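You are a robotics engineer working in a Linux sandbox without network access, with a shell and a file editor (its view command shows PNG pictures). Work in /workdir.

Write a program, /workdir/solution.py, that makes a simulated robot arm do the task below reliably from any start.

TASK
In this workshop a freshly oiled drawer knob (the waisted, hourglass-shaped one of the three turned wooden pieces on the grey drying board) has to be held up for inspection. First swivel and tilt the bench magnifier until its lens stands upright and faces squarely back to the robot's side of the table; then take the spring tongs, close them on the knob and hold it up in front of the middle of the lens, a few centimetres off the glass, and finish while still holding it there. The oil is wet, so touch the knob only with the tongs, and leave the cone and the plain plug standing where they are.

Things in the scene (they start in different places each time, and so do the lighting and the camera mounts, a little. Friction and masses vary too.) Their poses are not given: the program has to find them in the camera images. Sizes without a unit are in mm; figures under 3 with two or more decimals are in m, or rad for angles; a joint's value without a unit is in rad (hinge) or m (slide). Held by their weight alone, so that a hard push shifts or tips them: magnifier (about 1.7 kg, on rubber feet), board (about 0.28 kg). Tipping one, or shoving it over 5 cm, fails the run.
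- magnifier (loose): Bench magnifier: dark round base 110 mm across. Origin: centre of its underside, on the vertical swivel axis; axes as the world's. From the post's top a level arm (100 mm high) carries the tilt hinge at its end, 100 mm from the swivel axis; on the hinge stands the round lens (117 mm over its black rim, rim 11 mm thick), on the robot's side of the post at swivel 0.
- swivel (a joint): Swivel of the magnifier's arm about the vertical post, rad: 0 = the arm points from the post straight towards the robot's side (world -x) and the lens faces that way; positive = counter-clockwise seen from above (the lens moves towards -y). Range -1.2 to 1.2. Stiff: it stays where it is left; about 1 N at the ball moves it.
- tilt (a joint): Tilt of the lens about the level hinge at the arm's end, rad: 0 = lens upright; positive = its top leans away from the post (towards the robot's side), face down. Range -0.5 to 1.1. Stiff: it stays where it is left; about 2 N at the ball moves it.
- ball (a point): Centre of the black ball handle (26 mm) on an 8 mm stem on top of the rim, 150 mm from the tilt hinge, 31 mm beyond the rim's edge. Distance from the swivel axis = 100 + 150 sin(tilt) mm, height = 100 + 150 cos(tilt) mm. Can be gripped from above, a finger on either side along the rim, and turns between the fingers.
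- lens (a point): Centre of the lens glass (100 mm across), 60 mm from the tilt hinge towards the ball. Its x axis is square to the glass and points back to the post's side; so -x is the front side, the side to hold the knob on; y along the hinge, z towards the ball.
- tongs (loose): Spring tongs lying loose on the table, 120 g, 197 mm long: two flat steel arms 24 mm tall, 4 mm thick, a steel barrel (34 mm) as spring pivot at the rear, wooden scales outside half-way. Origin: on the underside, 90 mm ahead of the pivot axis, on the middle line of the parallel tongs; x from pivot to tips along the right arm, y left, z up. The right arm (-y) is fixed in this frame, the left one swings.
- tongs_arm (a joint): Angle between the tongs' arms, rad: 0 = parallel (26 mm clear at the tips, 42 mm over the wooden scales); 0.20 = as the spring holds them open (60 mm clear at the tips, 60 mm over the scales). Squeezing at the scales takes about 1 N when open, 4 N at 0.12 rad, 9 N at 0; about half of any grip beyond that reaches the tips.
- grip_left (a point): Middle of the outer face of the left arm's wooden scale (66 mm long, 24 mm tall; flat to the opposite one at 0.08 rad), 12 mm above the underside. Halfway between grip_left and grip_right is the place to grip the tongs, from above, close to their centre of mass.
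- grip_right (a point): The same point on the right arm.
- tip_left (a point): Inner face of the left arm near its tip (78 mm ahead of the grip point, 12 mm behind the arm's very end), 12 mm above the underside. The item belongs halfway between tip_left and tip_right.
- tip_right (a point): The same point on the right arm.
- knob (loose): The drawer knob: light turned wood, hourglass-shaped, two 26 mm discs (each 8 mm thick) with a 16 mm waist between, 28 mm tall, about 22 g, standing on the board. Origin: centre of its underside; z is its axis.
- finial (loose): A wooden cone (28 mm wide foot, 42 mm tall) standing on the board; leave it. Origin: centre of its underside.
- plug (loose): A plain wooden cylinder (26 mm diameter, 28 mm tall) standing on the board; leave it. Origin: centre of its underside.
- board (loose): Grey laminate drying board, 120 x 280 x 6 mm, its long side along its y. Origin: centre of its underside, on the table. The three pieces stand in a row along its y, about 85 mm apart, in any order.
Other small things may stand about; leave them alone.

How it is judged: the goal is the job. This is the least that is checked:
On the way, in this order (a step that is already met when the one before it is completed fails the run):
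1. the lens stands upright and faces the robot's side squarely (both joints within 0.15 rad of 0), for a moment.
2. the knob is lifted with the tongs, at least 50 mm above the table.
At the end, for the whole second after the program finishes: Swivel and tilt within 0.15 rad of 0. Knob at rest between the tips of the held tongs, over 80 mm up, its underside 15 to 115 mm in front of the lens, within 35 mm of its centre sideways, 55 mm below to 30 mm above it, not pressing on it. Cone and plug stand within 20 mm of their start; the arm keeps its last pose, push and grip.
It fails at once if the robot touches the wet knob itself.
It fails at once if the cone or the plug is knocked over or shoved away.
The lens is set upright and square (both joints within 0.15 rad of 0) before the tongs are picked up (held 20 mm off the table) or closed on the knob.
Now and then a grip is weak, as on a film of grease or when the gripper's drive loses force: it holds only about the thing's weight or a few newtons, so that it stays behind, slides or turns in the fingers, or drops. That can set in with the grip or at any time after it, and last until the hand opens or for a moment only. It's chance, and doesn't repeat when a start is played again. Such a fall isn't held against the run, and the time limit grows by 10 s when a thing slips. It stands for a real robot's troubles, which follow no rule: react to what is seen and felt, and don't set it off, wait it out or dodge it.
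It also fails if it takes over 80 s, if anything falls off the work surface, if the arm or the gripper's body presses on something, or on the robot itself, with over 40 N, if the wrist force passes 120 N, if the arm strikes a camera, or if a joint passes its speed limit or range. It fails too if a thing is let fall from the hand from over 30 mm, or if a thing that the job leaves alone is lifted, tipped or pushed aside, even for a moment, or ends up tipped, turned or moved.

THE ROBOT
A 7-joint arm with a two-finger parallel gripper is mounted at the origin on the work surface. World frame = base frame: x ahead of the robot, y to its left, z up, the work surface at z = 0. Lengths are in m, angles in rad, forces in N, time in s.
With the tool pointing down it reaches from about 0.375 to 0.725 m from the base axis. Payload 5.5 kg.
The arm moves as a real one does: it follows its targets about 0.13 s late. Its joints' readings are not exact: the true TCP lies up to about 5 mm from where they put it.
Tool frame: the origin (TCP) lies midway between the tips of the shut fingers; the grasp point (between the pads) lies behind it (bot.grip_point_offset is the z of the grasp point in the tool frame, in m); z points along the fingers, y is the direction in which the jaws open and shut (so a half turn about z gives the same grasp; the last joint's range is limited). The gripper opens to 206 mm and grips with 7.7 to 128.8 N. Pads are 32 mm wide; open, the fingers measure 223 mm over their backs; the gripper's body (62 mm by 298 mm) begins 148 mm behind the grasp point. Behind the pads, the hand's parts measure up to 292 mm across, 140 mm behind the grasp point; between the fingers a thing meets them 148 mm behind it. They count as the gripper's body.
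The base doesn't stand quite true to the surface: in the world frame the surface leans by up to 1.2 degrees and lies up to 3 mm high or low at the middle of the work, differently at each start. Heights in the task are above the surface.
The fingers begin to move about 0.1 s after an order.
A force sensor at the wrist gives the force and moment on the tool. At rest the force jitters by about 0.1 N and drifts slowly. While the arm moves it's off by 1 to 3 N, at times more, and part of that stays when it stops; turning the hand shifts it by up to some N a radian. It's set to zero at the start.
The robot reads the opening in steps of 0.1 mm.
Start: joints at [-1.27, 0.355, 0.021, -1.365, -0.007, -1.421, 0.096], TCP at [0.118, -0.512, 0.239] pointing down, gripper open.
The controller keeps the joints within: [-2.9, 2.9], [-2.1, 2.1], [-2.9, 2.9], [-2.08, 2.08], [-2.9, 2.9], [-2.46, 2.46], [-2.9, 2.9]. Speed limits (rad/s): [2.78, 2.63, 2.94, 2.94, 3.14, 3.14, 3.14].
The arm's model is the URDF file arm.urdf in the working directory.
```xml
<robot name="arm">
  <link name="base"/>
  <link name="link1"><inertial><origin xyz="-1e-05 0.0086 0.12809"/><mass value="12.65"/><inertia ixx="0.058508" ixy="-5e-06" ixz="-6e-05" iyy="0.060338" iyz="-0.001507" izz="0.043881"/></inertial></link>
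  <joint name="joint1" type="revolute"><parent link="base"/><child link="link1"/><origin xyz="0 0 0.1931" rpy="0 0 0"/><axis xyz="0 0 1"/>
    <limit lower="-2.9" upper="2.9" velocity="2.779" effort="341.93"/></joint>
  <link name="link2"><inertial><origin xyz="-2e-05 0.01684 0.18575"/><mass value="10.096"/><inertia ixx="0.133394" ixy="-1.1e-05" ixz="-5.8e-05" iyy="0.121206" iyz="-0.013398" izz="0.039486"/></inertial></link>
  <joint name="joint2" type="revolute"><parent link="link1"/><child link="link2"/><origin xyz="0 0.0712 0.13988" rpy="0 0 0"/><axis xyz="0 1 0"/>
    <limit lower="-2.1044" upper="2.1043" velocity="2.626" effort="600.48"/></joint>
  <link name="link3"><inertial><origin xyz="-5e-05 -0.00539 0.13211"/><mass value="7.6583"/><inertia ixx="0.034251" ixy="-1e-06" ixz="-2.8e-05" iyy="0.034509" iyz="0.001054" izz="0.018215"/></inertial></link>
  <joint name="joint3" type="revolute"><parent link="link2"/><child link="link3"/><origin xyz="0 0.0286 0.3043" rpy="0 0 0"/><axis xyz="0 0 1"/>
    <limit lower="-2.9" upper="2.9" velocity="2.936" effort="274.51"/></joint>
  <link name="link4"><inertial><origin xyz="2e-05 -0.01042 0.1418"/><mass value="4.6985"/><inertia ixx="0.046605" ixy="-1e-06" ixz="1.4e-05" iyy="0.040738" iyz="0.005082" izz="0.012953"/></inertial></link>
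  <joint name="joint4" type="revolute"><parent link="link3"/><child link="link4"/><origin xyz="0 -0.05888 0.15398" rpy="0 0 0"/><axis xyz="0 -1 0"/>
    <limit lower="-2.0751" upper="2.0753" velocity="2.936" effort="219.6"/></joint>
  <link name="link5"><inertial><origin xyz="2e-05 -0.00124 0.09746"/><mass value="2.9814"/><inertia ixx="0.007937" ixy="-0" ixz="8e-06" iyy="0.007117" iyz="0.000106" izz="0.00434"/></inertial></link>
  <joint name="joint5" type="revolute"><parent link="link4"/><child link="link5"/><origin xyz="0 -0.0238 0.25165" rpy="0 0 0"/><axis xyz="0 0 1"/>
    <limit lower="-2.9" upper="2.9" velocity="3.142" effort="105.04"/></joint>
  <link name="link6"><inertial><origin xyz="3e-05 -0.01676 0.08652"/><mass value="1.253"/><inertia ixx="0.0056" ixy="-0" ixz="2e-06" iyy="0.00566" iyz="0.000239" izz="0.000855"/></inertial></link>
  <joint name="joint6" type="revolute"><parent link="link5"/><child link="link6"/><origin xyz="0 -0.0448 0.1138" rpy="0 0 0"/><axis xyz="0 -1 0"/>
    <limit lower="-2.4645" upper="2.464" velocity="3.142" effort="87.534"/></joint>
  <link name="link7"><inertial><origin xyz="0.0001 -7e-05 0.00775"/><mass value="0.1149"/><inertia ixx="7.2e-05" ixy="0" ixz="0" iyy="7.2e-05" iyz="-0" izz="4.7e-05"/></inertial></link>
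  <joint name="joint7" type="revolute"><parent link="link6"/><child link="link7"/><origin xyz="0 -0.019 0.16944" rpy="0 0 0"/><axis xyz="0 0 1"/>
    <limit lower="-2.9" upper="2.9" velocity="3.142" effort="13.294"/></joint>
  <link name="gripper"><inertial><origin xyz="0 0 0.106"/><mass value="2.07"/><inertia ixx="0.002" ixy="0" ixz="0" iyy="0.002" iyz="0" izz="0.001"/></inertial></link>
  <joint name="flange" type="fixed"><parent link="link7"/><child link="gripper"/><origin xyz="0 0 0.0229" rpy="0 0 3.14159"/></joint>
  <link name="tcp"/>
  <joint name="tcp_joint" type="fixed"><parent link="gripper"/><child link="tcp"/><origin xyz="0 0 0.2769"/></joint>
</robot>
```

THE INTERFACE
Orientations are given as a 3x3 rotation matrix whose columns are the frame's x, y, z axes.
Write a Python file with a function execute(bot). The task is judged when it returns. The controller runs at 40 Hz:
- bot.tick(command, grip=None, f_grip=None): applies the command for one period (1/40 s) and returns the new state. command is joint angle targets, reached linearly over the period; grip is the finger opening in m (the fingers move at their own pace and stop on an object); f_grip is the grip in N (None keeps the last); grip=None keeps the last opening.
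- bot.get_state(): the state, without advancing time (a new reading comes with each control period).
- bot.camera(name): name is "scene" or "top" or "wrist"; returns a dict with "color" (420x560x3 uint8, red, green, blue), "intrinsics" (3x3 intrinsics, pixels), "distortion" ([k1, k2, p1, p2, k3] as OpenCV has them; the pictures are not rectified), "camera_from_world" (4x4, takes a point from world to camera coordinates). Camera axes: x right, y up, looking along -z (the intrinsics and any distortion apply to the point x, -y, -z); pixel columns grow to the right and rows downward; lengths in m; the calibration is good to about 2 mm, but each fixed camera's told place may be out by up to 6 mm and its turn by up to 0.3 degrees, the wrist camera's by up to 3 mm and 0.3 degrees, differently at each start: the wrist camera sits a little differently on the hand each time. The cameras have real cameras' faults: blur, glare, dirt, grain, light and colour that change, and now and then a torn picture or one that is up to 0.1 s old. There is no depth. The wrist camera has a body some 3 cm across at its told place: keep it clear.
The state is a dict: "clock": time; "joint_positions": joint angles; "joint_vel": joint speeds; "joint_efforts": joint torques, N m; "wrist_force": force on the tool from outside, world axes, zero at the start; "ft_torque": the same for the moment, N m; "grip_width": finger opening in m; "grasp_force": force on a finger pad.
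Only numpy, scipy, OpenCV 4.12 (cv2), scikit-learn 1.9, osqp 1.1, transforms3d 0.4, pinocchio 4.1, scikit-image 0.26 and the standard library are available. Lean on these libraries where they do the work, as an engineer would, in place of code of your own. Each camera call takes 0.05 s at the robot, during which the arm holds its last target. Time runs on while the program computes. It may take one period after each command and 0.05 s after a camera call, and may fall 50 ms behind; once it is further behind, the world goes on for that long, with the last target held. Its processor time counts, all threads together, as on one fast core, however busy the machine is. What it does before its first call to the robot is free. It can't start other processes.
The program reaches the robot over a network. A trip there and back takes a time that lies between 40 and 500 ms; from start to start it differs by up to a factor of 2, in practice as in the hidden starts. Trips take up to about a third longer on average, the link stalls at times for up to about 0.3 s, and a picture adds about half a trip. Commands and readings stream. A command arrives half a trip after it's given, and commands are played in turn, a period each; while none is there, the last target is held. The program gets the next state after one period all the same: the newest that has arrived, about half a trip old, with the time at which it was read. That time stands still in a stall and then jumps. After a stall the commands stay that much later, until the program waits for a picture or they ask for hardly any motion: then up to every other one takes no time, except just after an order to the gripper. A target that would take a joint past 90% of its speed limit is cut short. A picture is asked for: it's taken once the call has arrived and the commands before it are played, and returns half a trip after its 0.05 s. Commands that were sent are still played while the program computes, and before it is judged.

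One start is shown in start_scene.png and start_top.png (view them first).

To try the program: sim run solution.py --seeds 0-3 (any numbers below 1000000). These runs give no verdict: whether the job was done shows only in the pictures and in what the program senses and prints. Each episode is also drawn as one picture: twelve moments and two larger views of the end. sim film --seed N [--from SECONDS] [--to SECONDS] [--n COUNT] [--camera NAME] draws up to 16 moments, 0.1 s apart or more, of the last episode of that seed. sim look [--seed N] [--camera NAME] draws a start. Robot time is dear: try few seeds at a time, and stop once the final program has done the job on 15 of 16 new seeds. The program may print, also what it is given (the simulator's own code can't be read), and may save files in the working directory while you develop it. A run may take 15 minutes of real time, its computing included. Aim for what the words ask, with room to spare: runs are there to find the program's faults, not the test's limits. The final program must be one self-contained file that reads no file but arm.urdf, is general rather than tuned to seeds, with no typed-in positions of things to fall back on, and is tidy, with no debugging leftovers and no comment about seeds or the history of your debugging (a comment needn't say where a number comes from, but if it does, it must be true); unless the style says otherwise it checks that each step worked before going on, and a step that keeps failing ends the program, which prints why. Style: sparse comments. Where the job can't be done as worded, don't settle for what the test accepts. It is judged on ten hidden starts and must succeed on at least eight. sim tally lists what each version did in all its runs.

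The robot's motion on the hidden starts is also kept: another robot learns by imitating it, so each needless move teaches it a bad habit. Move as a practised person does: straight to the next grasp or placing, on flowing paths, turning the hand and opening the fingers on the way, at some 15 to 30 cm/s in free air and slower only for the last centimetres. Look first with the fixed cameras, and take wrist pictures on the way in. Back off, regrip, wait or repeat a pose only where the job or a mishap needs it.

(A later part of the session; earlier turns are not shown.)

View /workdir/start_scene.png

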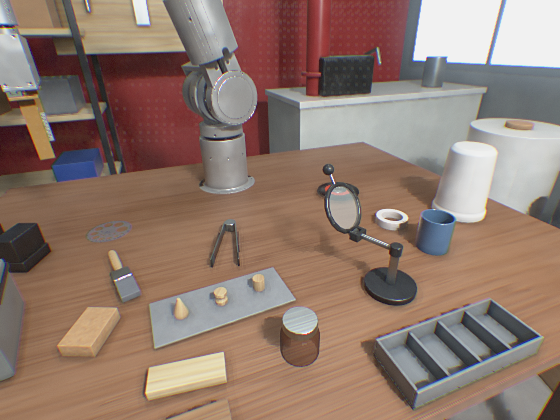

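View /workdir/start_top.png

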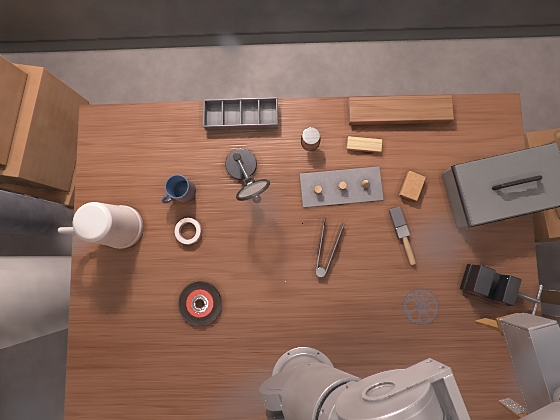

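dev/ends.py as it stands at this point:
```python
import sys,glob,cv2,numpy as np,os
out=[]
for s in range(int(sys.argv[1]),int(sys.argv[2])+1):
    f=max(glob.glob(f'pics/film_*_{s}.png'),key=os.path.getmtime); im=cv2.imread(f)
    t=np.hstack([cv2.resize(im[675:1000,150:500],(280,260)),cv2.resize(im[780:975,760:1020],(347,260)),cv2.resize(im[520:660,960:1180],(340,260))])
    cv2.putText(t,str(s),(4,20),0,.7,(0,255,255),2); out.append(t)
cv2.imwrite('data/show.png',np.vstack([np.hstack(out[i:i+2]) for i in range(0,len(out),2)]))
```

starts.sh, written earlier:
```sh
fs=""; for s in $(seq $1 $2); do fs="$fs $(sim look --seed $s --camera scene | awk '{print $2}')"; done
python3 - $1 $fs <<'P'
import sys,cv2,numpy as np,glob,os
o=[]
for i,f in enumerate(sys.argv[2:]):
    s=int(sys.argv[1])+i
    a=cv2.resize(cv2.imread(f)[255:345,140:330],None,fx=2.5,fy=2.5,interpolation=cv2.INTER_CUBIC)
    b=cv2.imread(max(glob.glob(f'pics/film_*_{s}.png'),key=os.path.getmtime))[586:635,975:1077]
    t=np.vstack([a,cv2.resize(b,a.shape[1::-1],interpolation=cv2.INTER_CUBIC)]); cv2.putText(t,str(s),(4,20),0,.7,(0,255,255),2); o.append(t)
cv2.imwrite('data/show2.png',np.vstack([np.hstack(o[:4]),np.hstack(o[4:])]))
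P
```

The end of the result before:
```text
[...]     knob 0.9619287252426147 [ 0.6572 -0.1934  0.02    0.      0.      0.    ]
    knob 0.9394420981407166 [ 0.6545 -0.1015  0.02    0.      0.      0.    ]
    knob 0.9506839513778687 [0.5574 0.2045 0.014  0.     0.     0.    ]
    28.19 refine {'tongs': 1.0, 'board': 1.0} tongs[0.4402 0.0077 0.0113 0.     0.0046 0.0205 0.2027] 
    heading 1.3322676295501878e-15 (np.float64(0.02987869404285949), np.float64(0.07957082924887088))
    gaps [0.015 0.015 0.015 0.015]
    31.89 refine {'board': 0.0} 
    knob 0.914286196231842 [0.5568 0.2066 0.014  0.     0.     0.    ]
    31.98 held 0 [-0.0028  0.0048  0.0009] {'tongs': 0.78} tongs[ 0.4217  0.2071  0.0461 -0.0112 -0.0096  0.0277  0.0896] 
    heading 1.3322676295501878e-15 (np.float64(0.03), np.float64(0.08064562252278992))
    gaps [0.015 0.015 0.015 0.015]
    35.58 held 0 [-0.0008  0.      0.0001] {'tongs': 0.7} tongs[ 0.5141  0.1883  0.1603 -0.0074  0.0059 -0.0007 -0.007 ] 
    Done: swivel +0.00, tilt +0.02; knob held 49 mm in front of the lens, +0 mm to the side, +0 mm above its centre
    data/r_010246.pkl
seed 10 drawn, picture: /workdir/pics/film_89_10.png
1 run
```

```bash
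cd /workdir; md5sum solution.py; sim run solution.py --seeds 500-507 | cut -c1-200; python3 dev/ends.py 500 507; bash dev/starts.sh 500 507 >/dev/null
```

View /workdir/data/show.png

View /workdir/data/show2.png

```text
ac1a6be351acaa86f2dd4f5d6a6a1319  solution.py
seed 500: ran (20.42 s, 0.28 s of it while the program computed)
  peaks (forces smoothed over 0.04 s; joint_speed as a share of its limit): {'wrist_N': 16.72, 'joint_speed': 0.36}
  printed:
    Done: swivel +0.02, tilt -0.00; knob held 49 mm in front of the lens, +0 mm to the side, +1 mm above its centre
seed 501: ran (20.59 s, 0.38 s of it while the program computed)
  peaks (forces smoothed over 0.04 s; joint_speed as a share of its limit): {'wrist_N': 13.61, 'joint_speed': 0.41}
  printed:
    Done: swivel +0.04, tilt +0.00; knob held 49 mm in front of the lens, +0 mm to the side, +2 mm above its centre
seed 502: ran (20.47 s, 0.42 s of it while the program computed)
  peaks (forces smoothed over 0.04 s; joint_speed as a share of its limit): {'wrist_N': 18.34, 'joint_speed': 0.36}
  printed:
    Done: swivel +0.02, tilt +0.01; knob held 49 mm in front of the lens, -1 mm to the side, +0 mm above its centre
seed 503: ran (20.32 s, 0.34 s of it while the program computed)
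  peaks (forces smoothed over 0.04 s; joint_speed as a share of its limit): {'wrist_N': 13.12, 'joint_speed': 0.37}
  printed:
    Done: swivel +0.02, tilt +0.02; knob held 49 mm in front of the lens, +0 mm to the side, +1 mm above its centre
seed 504: ran (20.37 s, 0.58 s of it while the program computed)
  peaks (forces smoothed over 0.04 s; joint_speed as a share of its limit): {'wrist_N': 11.52, 'joint_speed': 0.42}
  printed:
    Done: swivel -0.03, tilt +0.02; knob held 50 mm in front of the lens, +1 mm to the side, -0 mm above its centre
seed 505: ran (20.95 s, 0.44 s of it while the program computed)
  peaks (forces smoothed over 0.04 s; joint_speed as a share of its limit): {'wrist_N': 13.64, 'joint_speed': 0.37}
  printed:
    Done: swivel +0.03, tilt -0.01; knob held 49 mm in front of the lens, -0 mm to the side, +1 mm above its centre
seed 506: ran (20.31 s, 0.26 s of it while the program computed)
  peaks (forces smoothed over 0.04 s; joint_speed as a share of its limit): {'wrist_N': 16.31, 'joint_speed': 0.31}
  printed:
    Done: swivel +0.01, tilt +0.02; knob held 49 mm in front of the lens, -0 mm to the side, +0 mm above its centre
seed 507: ran (20.48 s, 0.42 s of it while the program computed)
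  peaks (forces smoothed over 0.04 s; joint_speed as a share of its limit): {'wrist_N': 17.3, 'joint_speed': 0.32}
  printed:
    Done: swivel -0.00, tilt +0.01; knob held 48 mm in front of the lens, +0 mm to the side, +2 mm above its centre
seed 500 drawn, picture: /workdir/pics/film_97_500.png
seed 501 drawn, picture: /workdir/pics/film_97_501.png
seed 502 drawn, picture: /workdir/pics/film_97_502.png
seed 503 drawn, picture: /workdir/pics/film_97_503.png
seed 504 drawn, picture: /workdir/pics/film_97_504.png
seed 505 drawn, picture: /workdir/pics/film_97_505.png
seed 506 drawn, picture: /workdir/pics/film_97_506.png
seed 507 drawn, picture: /workdir/pics/film_97_507.png
8 run
```

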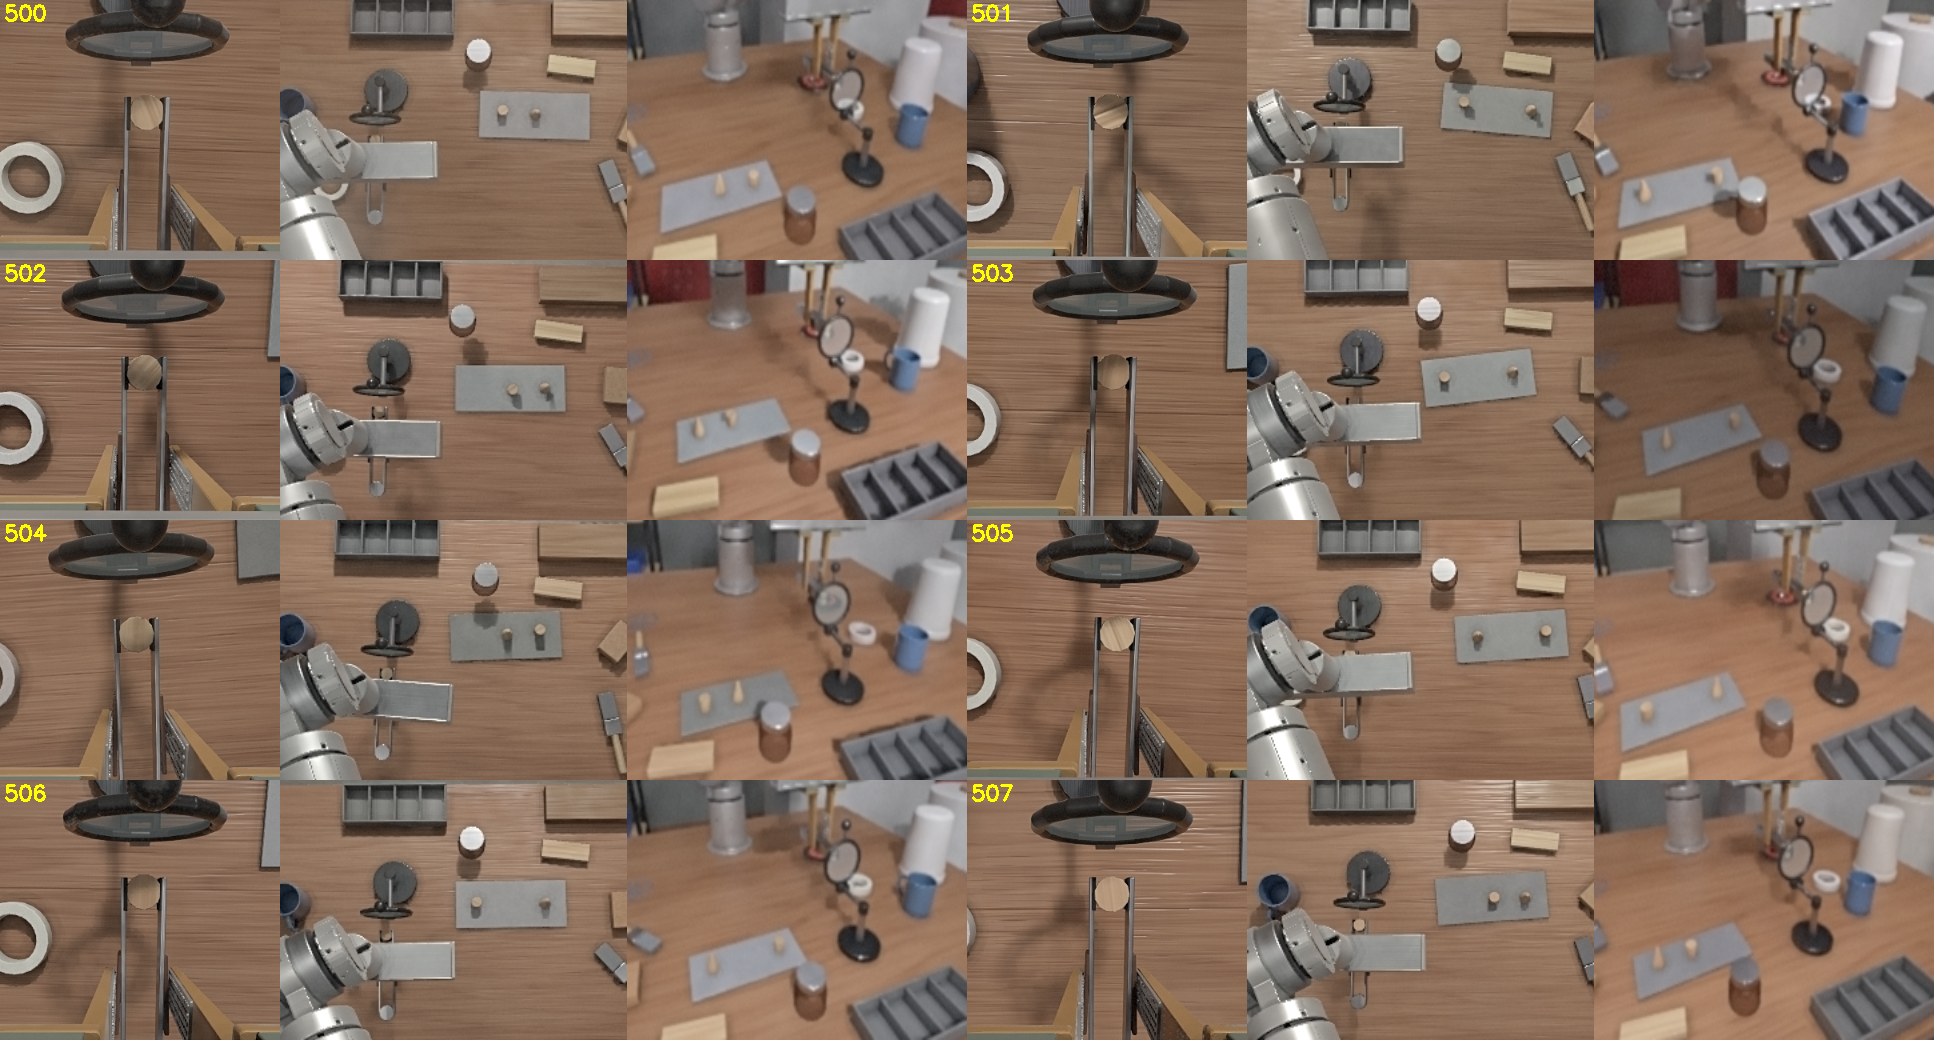

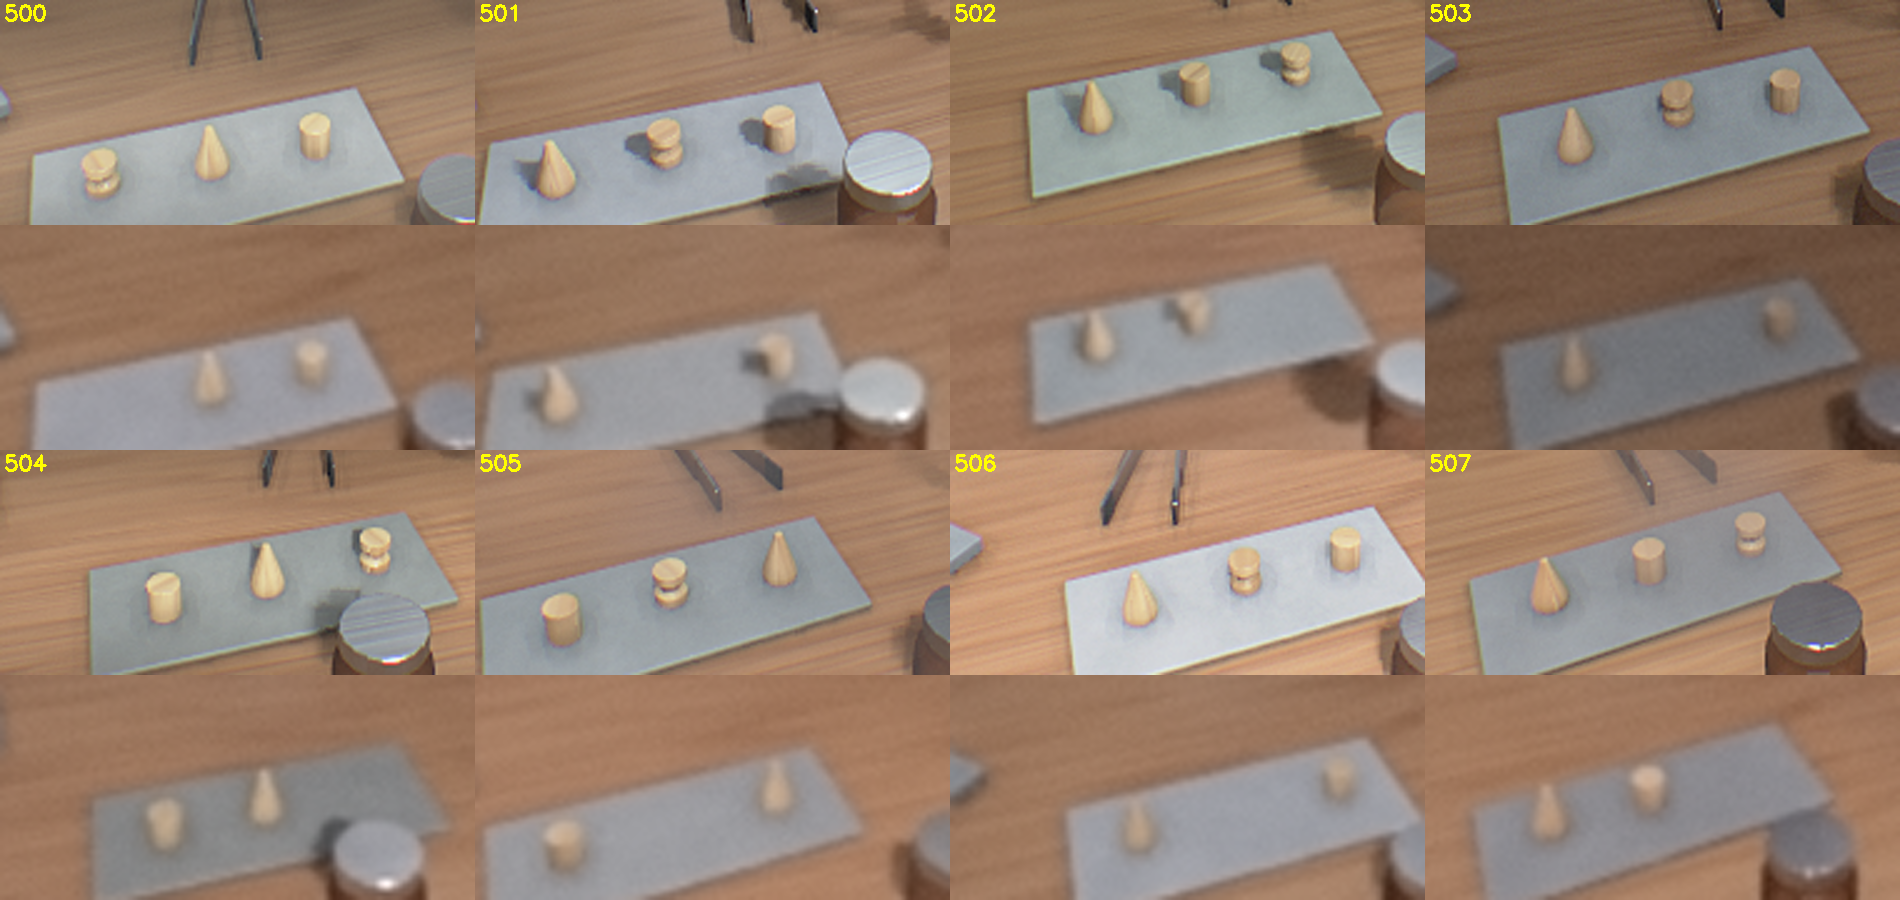

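```bash
cd /workdir; sim run solution.py --seeds 508-515 | cut -c1-200 | grep -v drawn; python3 dev/ends.py 508 515; bash dev/starts.sh 508 515 >/dev/null
```

View /workdir/data/show.png

View /workdir/data/show2.png

```text
seed 508: ran (19.79 s, 0.53 s of it while the program computed)
  peaks (forces smoothed over 0.04 s; joint_speed as a share of its limit): {'wrist_N': 16.68, 'joint_speed': 0.37}
  printed:
    Done: swivel +0.04, tilt +0.00; knob held 50 mm in front of the lens, -0 mm to the side, +1 mm above its centre
seed 509: ran (22.26 s, 0.56 s of it while the program computed)
  peaks (forces smoothed over 0.04 s; joint_speed as a share of its limit): {'wrist_N': 12.74, 'joint_speed': 0.36}
  printed:
    Done: swivel -0.00, tilt +0.02; knob held 49 mm in front of the lens, +2 mm to the side, +4 mm above its centre
seed 510: ran (4.02 s, 1.38 s of it while the program computed)
  peaks (forces smoothed over 0.04 s; joint_speed as a share of its limit): {'wrist_N': 0.15, 'joint_speed': 0.0}
  printed:
    Stopped: the knob cannot be made out
seed 511: ran (19.81 s, 0.28 s of it while the program computed)
  peaks (forces smoothed over 0.04 s; joint_speed as a share of its limit): {'wrist_N': 15.53, 'joint_speed': 0.39}
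  printed:
    Done: swivel +0.00, tilt +0.01; knob held 50 mm in front of the lens, -1 mm to the side, -0 mm above its centre
seed 512: ran (21.12 s, 0.38 s of it while the program computed)
  peaks (forces smoothed over 0.04 s; joint_speed as a share of its limit): {'wrist_N': 16.78, 'joint_speed': 0.34}
  printed:
    Done: swivel +0.03, tilt -0.00; knob held 48 mm in front of the lens, -0 mm to the side, +1 mm above its centre
seed 513: ran (19.87 s, 0.17 s of it while the program computed)
  peaks (forces smoothed over 0.04 s; joint_speed as a share of its limit): {'wrist_N': 18.43, 'joint_speed': 0.32}
  printed:
    Done: swivel +0.01, tilt +0.01; knob held 46 mm in front of the lens, +0 mm to the side, -0 mm above its centre
seed 514: ran (20.62 s, 0.27 s of it while the program computed)
  peaks (forces smoothed over 0.04 s; joint_speed as a share of its limit): {'wrist_N': 15.66, 'joint_speed': 0.35}
  printed:
    Done: swivel -0.01, tilt +0.01; knob held 49 mm in front of the lens, +1 mm to the side, +1 mm above its centre
seed 515: ran (20.52 s, 0.38 s of it while the program computed)
  peaks (forces smoothed over 0.04 s; joint_speed as a share of its limit): {'wrist_N': 12.58, 'joint_speed': 0.35}
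  printed:
    Done: swivel -0.03, tilt +0.01; knob held 49 mm in front of the lens, -0 mm to the side, +2 mm above its centre
8 run
Traceback (most recent call last):
  File "/workdir/dev/ends.py", line 4, in <module>
    f=max(glob.glob(f'pics/film_*_{s}.png'),key=os.path.getmtime); im=cv2.imread(f)
ValueError: max() iterable argument is empty
Traceback (most recent call last):
  File "<stdin>", line 6, in <module>
ValueError: max() iterable argument is empty
```

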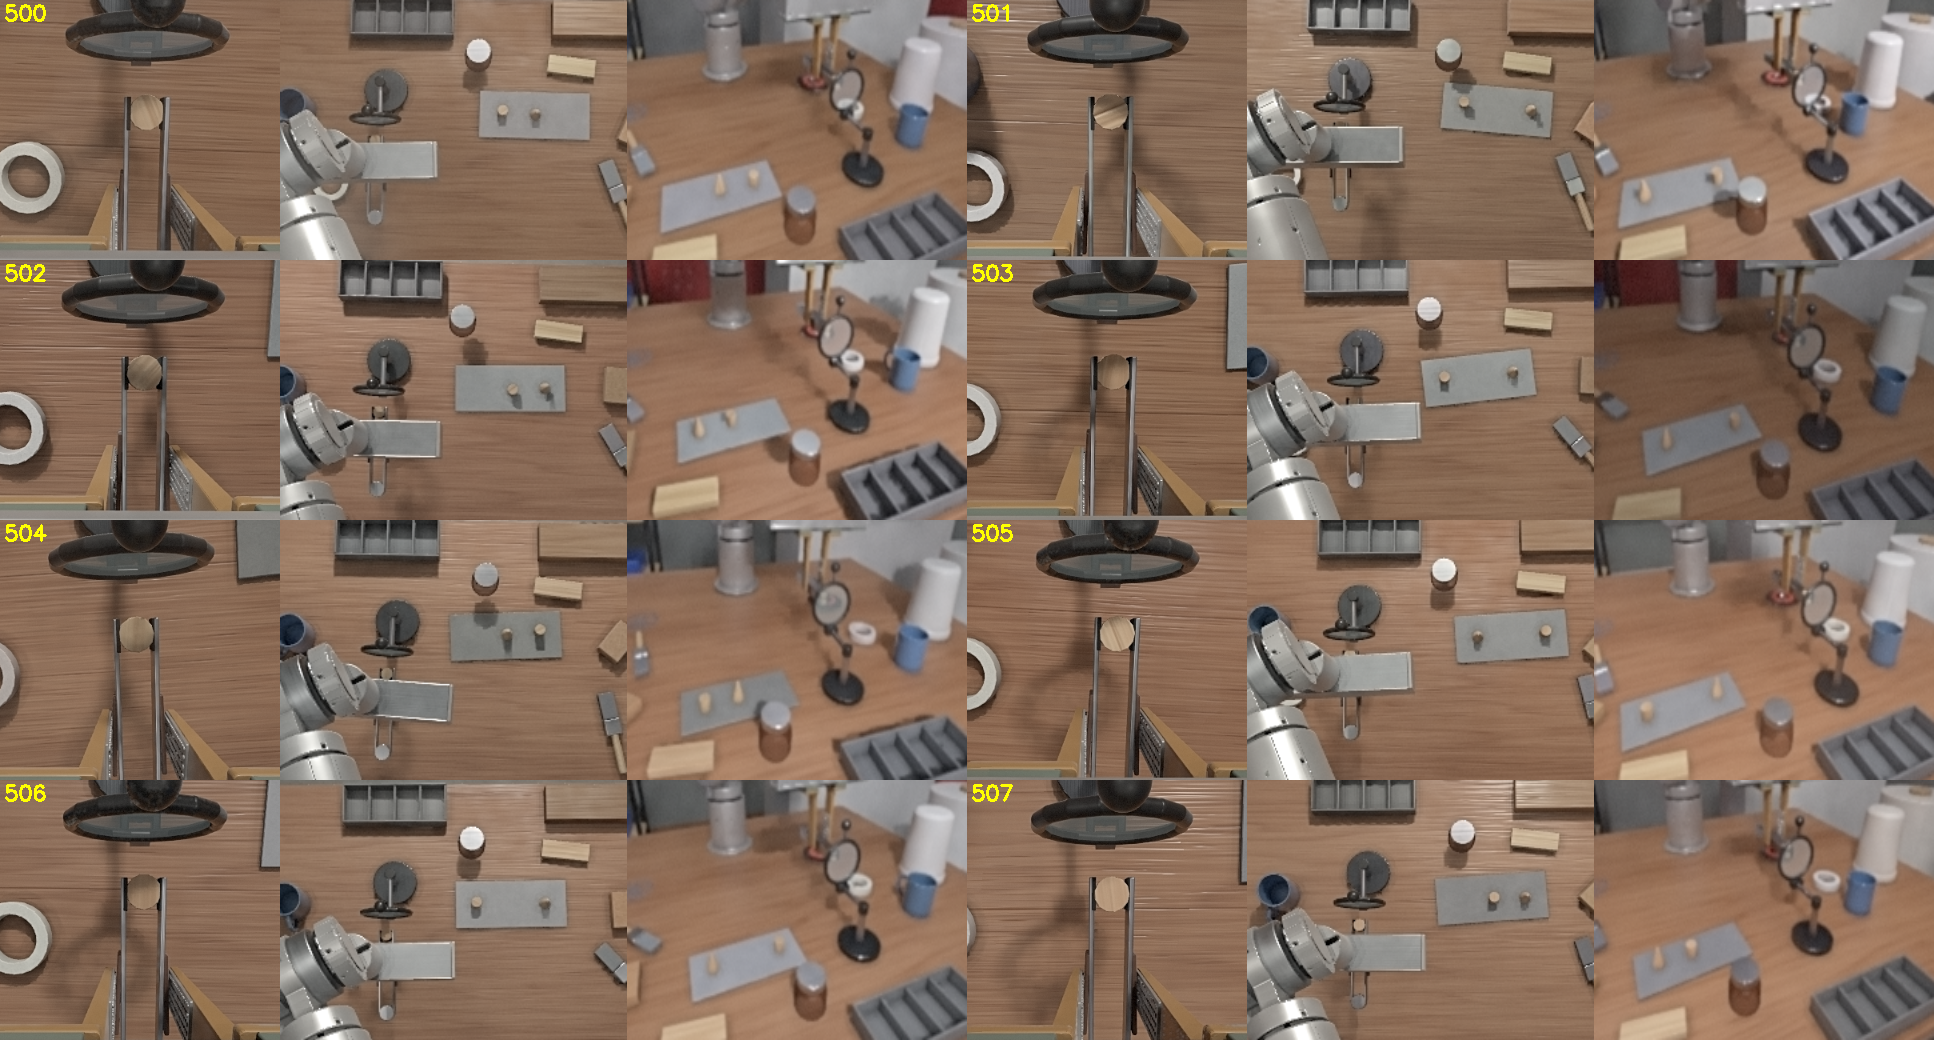

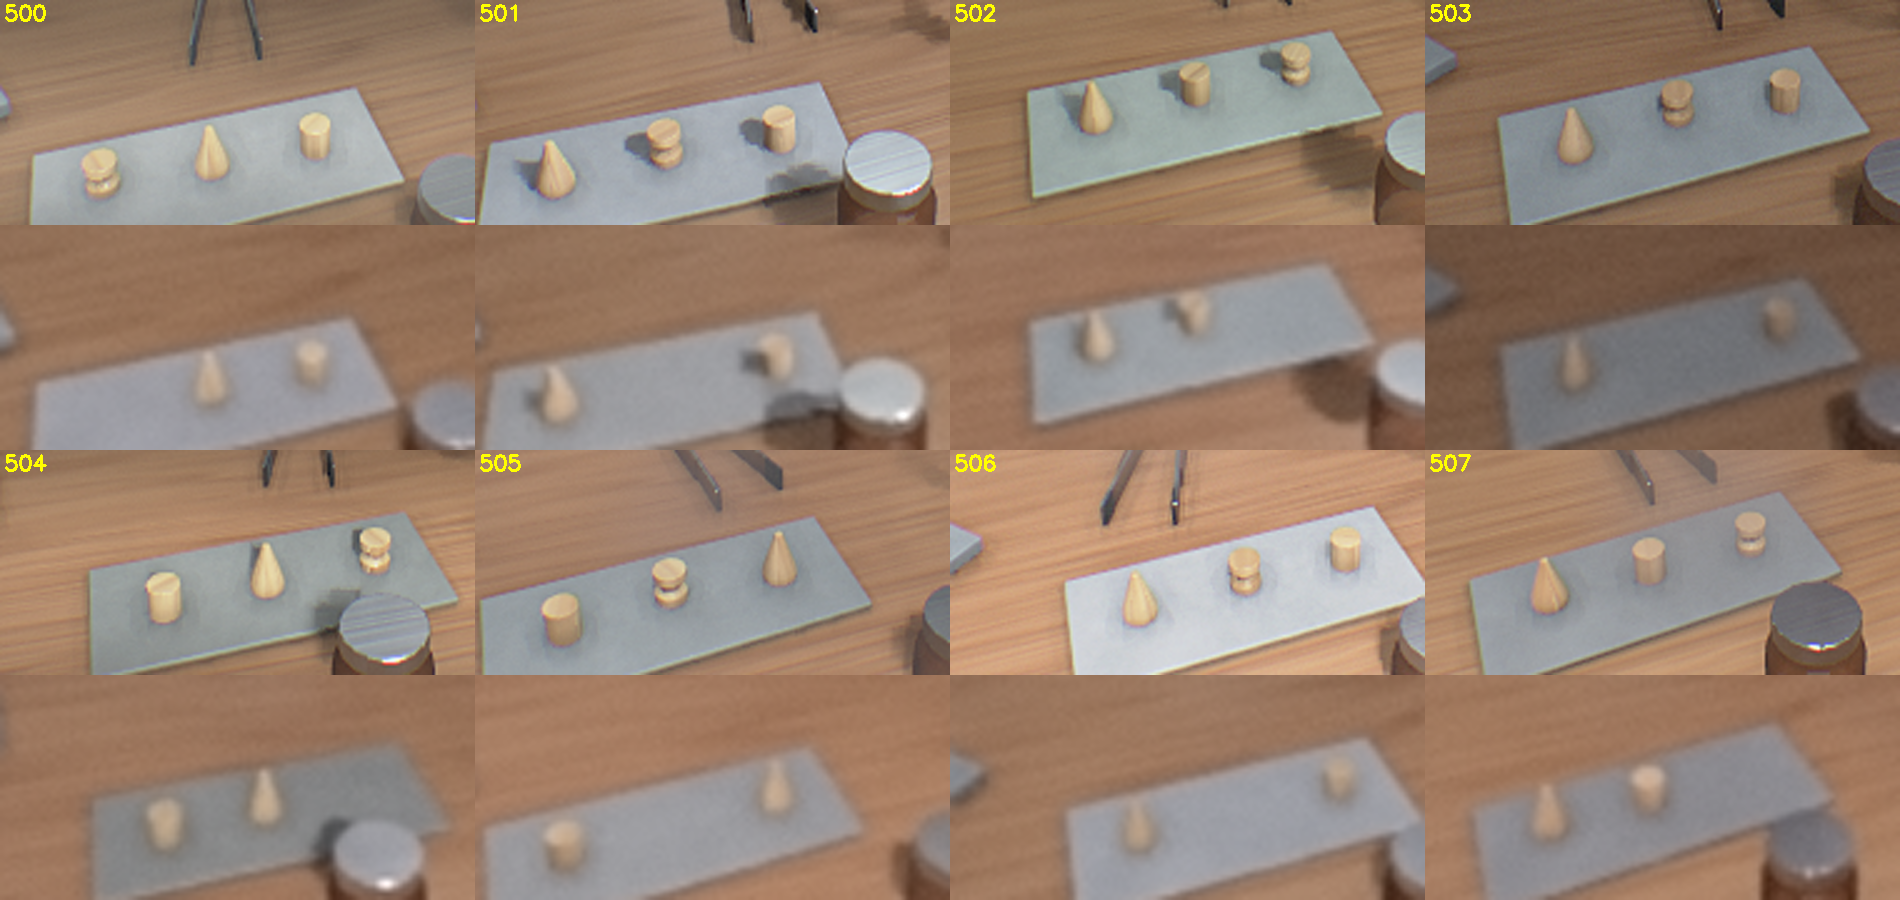

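```bash
cd /workdir; ls pics | grep -e _50[89] -e _51; cat dev/ends.py dev/starts.sh; sim look --seed 510 --camera scene; cat dev/off6.py; cat dev/part_log.py; ls data data/old dev
```

```text
film_105_508.png
film_105_509.png
film_105_511.png
film_105_512.png
film_105_513.png
film_105_514.png
film_105_515.png
look_51.png
import sys,glob,cv2,numpy as np,os
out=[]
for s in range(int(sys.argv[1]),int(sys.argv[2])+1):
    f=max(glob.glob(f'pics/film_*_{s}.png'),key=os.path.getmtime); im=cv2.imread(f)
    t=np.hstack([cv2.resize(im[675:1000,150:500],(280,260)),cv2.resize(im[780:975,760:1020],(347,260)),cv2.resize(im[520:660,960:1180],(340,260))])
    cv2.putText(t,str(s),(4,20),0,.7,(0,255,255),2); out.append(t)
cv2.imwrite('data/show.png',np.vstack([np.hstack(out[i:i+2]) for i in range(0,len(out),2)]))
fs=""; for s in $(seq $1 $2); do fs="$fs $(sim look --seed $s --camera scene | awk '{print $2}')"; done
python3 - $1 $fs <<'P'
import sys,cv2,numpy as np,glob,os
o=[]
for i,f in enumerate(sys.argv[2:]):
    s=int(sys.argv[1])+i
    a=cv2.resize(cv2.imread(f)[255:345,140:330],None,fx=2.5,fy=2.5,interpolation=cv2.INTER_CUBIC)
    b=cv2.imread(max(glob.glob(f'pics/film_*_{s}.png'),key=os.path.getmtime))[586:635,975:1077]
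    t=np.vstack([a,cv2.resize(b,a.shape[1::-1],interpolation=cv2.INTER_CUBIC)]); cv2.putText(t,str(s),(4,20),0,.7,(0,255,255),2); o.append(t)
cv2.imwrite('data/show2.png',np.vstack([np.hstack(o[:4]),np.hstack(o[4:])]))
P
picture: /workdir/pics/look_54.png
import sys,pickle,glob,io,contextlib; sys.path.insert(0,'dev')
from part_vision import *
np.set_printoptions(precision=2,suppress=True,linewidth=200)
for f in sorted(glob.glob('data/s_*')+(glob.glob('data/r_*') if len(sys.argv)>1 else [])):
    d=pickle.load(open(f,'rb')); d=d['shots'][:2] if isinstance(d,dict) else d
    for k in range(0,len(d),2):
        sc=Scene(); vs=[View(c['name'],c) for c in d[k:k+2]]
        search_magnifier(sc,vs);search_board(sc,vs);search_tongs(sc,vs); m=sc.fit(vs,['magnifier','board','tongs'],4)
        o=io.StringIO()
        with contextlib.redirect_stdout(o): ok=search_pieces(sc,*vs)
        print(f[5:13],np.array(list(m.values())),sc['magnifier'],sc['tongs'][[0,1,5]],sc['knob'][:2],o.getvalue().strip(),'' if ok and min(m.values())>.72 else '<<<<')

import pickle, time, os, traceback
np.set_printoptions(precision=4, suppress=True, linewidth=200)
REC = dict(states=[], shots=[], fits=[])
def log(job, tag, match, views, sc=None):
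    sc = sc or job.scene
    print('%.2f' % job.arm.bot.get_state()['clock'], tag.replace('\n', ''), {k: round(float(v), 2) for k, v in match.items()},
          *[k + str(sc[k]) for k in match if k in ('magnifier', 'tongs', 'knob')], sc['tongs'] if not match else '')
    for v in views:
        pts = []
        for e in sc.edges:
            if e.view is v:
                uv = sc.pixels(v, apply(e.frame(sc[e.thing]), e.points))
                pts.append(np.c_[uv, e.found & (np.abs(sc._linearise(e)[0]) < 1)])
        REC['fits'].append((v.shot, np.vstack(pts) if pts else np.zeros((0, 3))))
_vi = View.__init__
def _init(self, name, shot, *a):
    _vi(self, name, shot, *a); self.shot = shot; shot['args'] = a
View.__init__ = _init
class Spy:
    def __init__(s, bot): s.bot = bot; s.grip_point_offset = bot.grip_point_offset
    def get_state(s): return s.bot.get_state()
    def tick(s, q, g=None, f=None):
        st = s.bot.tick(q, g, f); REC['states'].append((st, np.array(q), g, f)); return st
    def camera(s, n):
        c = s.bot.camera(n); c['name'] = n; c['state'] = s.bot.get_state(); REC['shots'].append(c); return c
_execute = execute
def execute(bot):
    try:
        _execute(globals().get('Tamper', Spy)(bot))
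    except Exception:
        print(traceback.format_exc())
    name = 'data/r_%06d.pkl' % int(abs(REC['shots'][0]['camera_from_world'][0, 3]) * 1e6)
    print(name); pickle.dump(REC, open(name, 'wb'))
data:
c_10726.pkl
c_16633.pkl
c_16842.pkl
c_21638.pkl
c_22001.pkl
c_2605.pkl
c_3159.pkl
c_33059.pkl
cap0_1718.pkl
f302.png
m1.png
m2.png
m3.png
o.txt
o0.png
o1.png
o2.png
o3.png
o4.png
o5.png
o6.png
o7.png
old
r_001912.pkl
r_002605.pkl
r_008111.pkl
r_010246.pkl
r_015950.pkl
r_037543.pkl
r_039321.pkl
s_000038.pkl
s_000297.pkl
s_000504.pkl
s_000923.pkl
s_001396.pkl
s_002223.pkl
s_004642.pkl
s_006213.pkl
s_007499.pkl
s_010478.pkl
s_016209.pkl
s_019431.pkl
s_020078.pkl
s_022393.pkl
s_024740.pkl
s_026352.pkl
s_026712.pkl
s_031112.pkl
s_031632.pkl
s_036829.pkl
s_038654.pkl
s_039504.pkl
s_041400.pkl
s_043128.pkl
s_043244.pkl
show.png
show2.png
t.png

data/old:
r_001912.pkl
r_002605.pkl
r_003159.pkl
r_006487.pkl
r_010246.pkl
r_010726.pkl
r_015950.pkl
r_016363.pkl
r_016633.pkl
r_016842.pkl
r_021638.pkl
r_022001.pkl
r_024804.pkl
r_026259.pkl
r_029067.pkl
r_033059.pkl
r_033895.pkl
r_039353.pkl

dev:
build.py
cap.py
cap2.py
crop.py
ed.py
ends.py
kin.py
lens.py
mk.sh
off.py
off2.py
off3.py
off4.py
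off5.py
off6.py
off7.py
off8.py
off9.py
part_log.py
part_task.py
part_vision.py
ret.py
show.py
sol.py
starts.sh
t.py
t_10.py
t_11.py
t_12.py
t_13.py
t_14.py
t_15.py
tam.sh
tam_10.py
tam_11.py
tam_12.py
tam_13.py
tam_14.py
tam_15.py
tamper.py
touch.py
trace.py
```

```bash
cd /workdir; sed -i 's/for s in range(int(sys.argv\[1\]),int(sys.argv\[2\])+1):/for s in range(int(sys.argv[1]),int(sys.argv[2])+1):\n    if not glob.glob(f"pics\/film_*_{s}.png"): out.append(np.zeros((260,967,3),np.uint8)); continue/' dev/ends.py; sed -i 's/^    b=cv2.imread(max(\(.*\)$/    b=a*0 if not glob.glob(f"pics\/film_*_{s}.png") else cv2.imread(max(\1/' dev/starts.sh; python3 dev/ends.py 508 515; bash dev/starts.sh 508 515
```

View /workdir/data/show.png

View /workdir/data/show2.png

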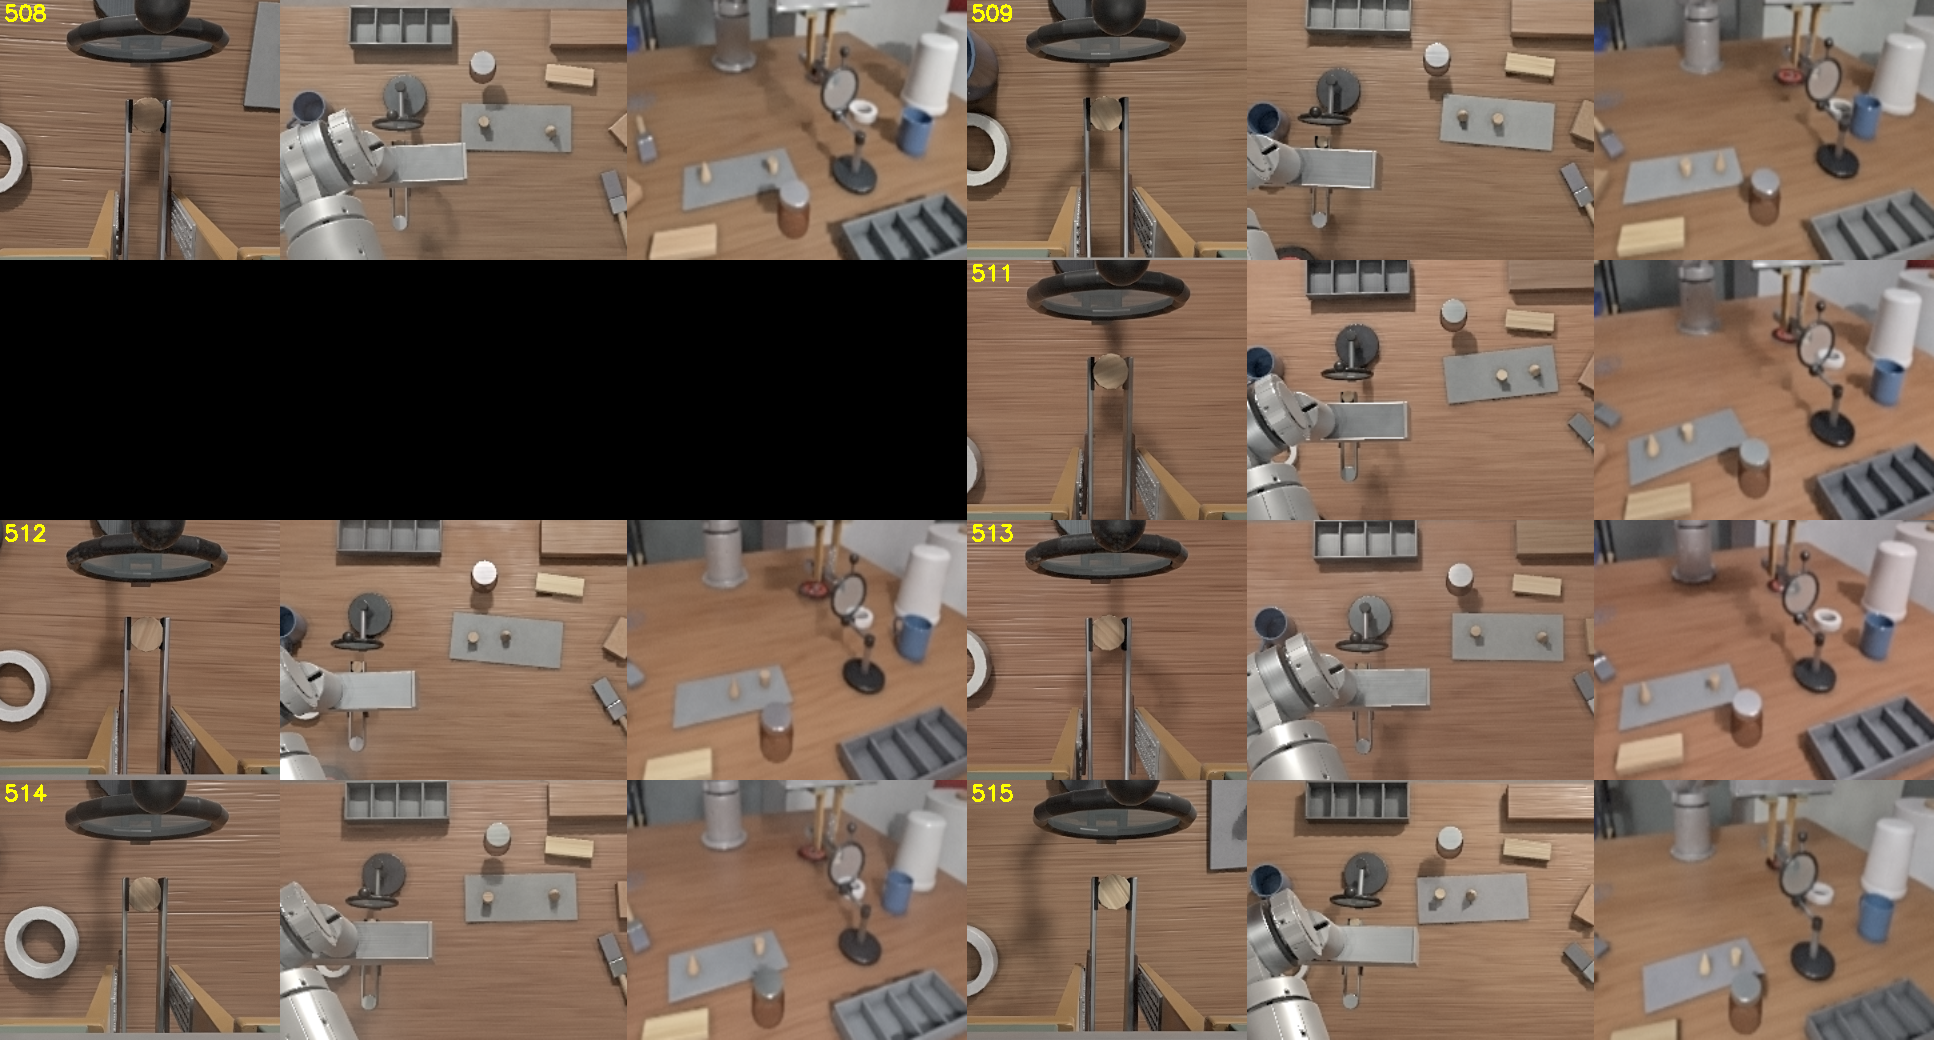

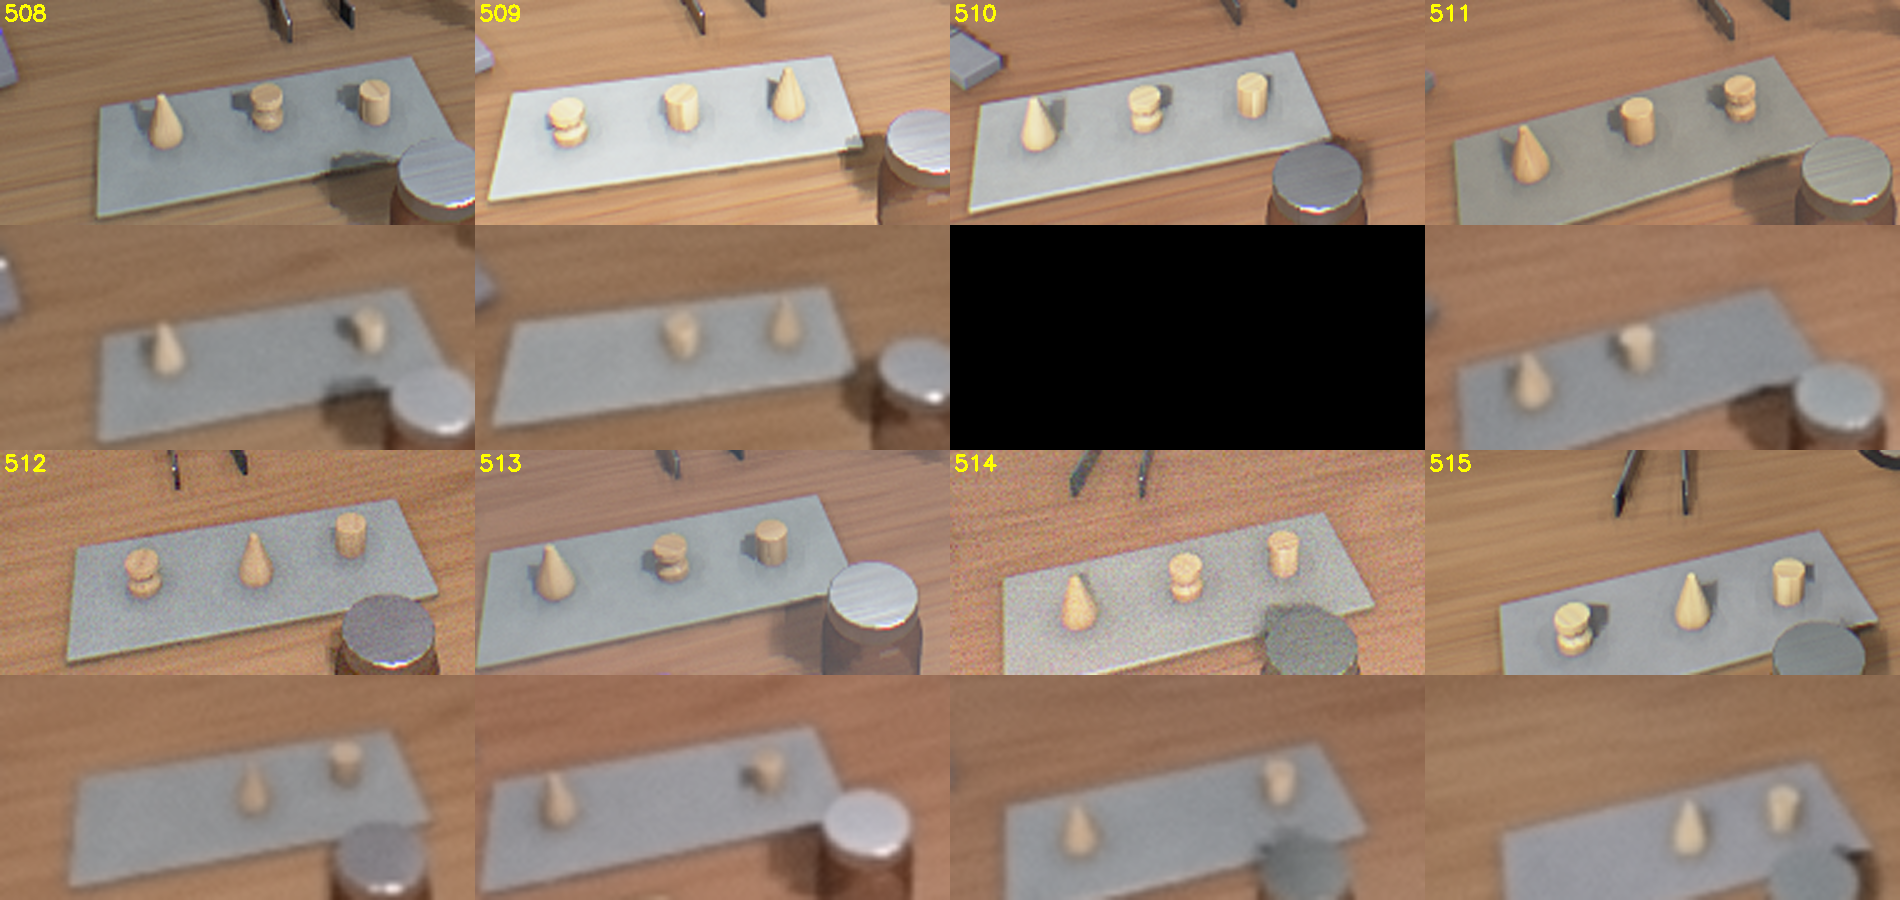

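```bash
cd /workdir; md5sum solution.py; sim tally | tail -25 | cut -c1-260; grep -n "#" solution.py | grep -v -- "----"; grep -n "open(\|pickle\|seed" solution.py
```

```text
ac1a6be351acaa86f2dd4f5d6a6a1319  solution.py
versions 1-12: 28 runs
version 13, dev/t_14.py: 1 runs, on seeds 14; peak wrist force 18 N, highest fall 0 mm, largest shift of a thing to be left alone 0 mm
version 14, dev/t_15.py: 1 runs, on seeds 15; peak wrist force 17 N, highest fall 1 mm, largest shift of a thing to be left alone 0 mm
version 15, dev/t.py: 1 runs, on seeds 16; peak wrist force 13 N, highest fall 2 mm, largest shift of a thing to be left alone 0 mm
version 16, solution.py: 8 runs, on seeds 100-107; peak wrist force 18 N, highest fall 0 mm, largest shift of a thing to be left alone 0 mm
version 17, dev/cap2.py: 25 runs, on seeds 103,200-223; peak wrist force 0 N, highest fall 0 mm, largest shift of a thing to be left alone 0 mm
version 18, solution.py: 8 runs, on seeds 300-307; peak wrist force 17 N, highest fall 0 mm, largest shift of a thing to be left alone 0 mm
version 19, dev/t.py: 1 runs, on seeds 302; peak wrist force 12 N, highest fall 0 mm, largest shift of a thing to be left alone 0 mm
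version 20, dev/t.py: 5 runs, on seeds 6,14,302,304,306; peak wrist force 16 N, highest fall 0 mm, largest shift of a thing to be left alone 0 mm
version 21, solution.py: 8 runs, on seeds 400-407; peak wrist force 20 N, highest fall 0 mm, largest shift of a thing to be left alone 0 mm
version 22, dev/t.py: 1 runs, on seeds 406; peak wrist force 14 N, highest fall 0 mm, largest shift of a thing to be left alone 0 mm
version 23, solution.py as it stands: 17 runs, on seeds 406,500-515; peak wrist force 18 N, highest fall 0 mm, largest shift of a thing to be left alone 0 mm
version 24, dev/t_10.py: 1 runs, on seeds 10; peak wrist force 16 N, highest fall 107 mm, largest shift of a thing to be left alone 0 mm
110:# A trace is a set of points on a step edge (`out` points off the thing) or on a stripe (`half` wide each way).
111:# Outlines are given in the part's own frame, as seen from `eye`.
184:# Each thing is a list of rigid parts: (frame on the table from the thing's parameters, outline).
495:        # Only surfaces that face upwards show the wood's full colour.
551:YIELD = ((-8, -3, 0, 6), (-0.007, -0.001, 0, 0.001))  # excess of force, N, and the upward speed it calls for
692:# Boxes (centre, half size) about the fingertips, x ahead and z up: the gripper's body, the fingers, the held tongs.
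903:            # A pull on the ball while swivelling would let the base walk and turn unseen,
904:            # so the tilt leads the swivel and the hand presses lightly down throughout.
```

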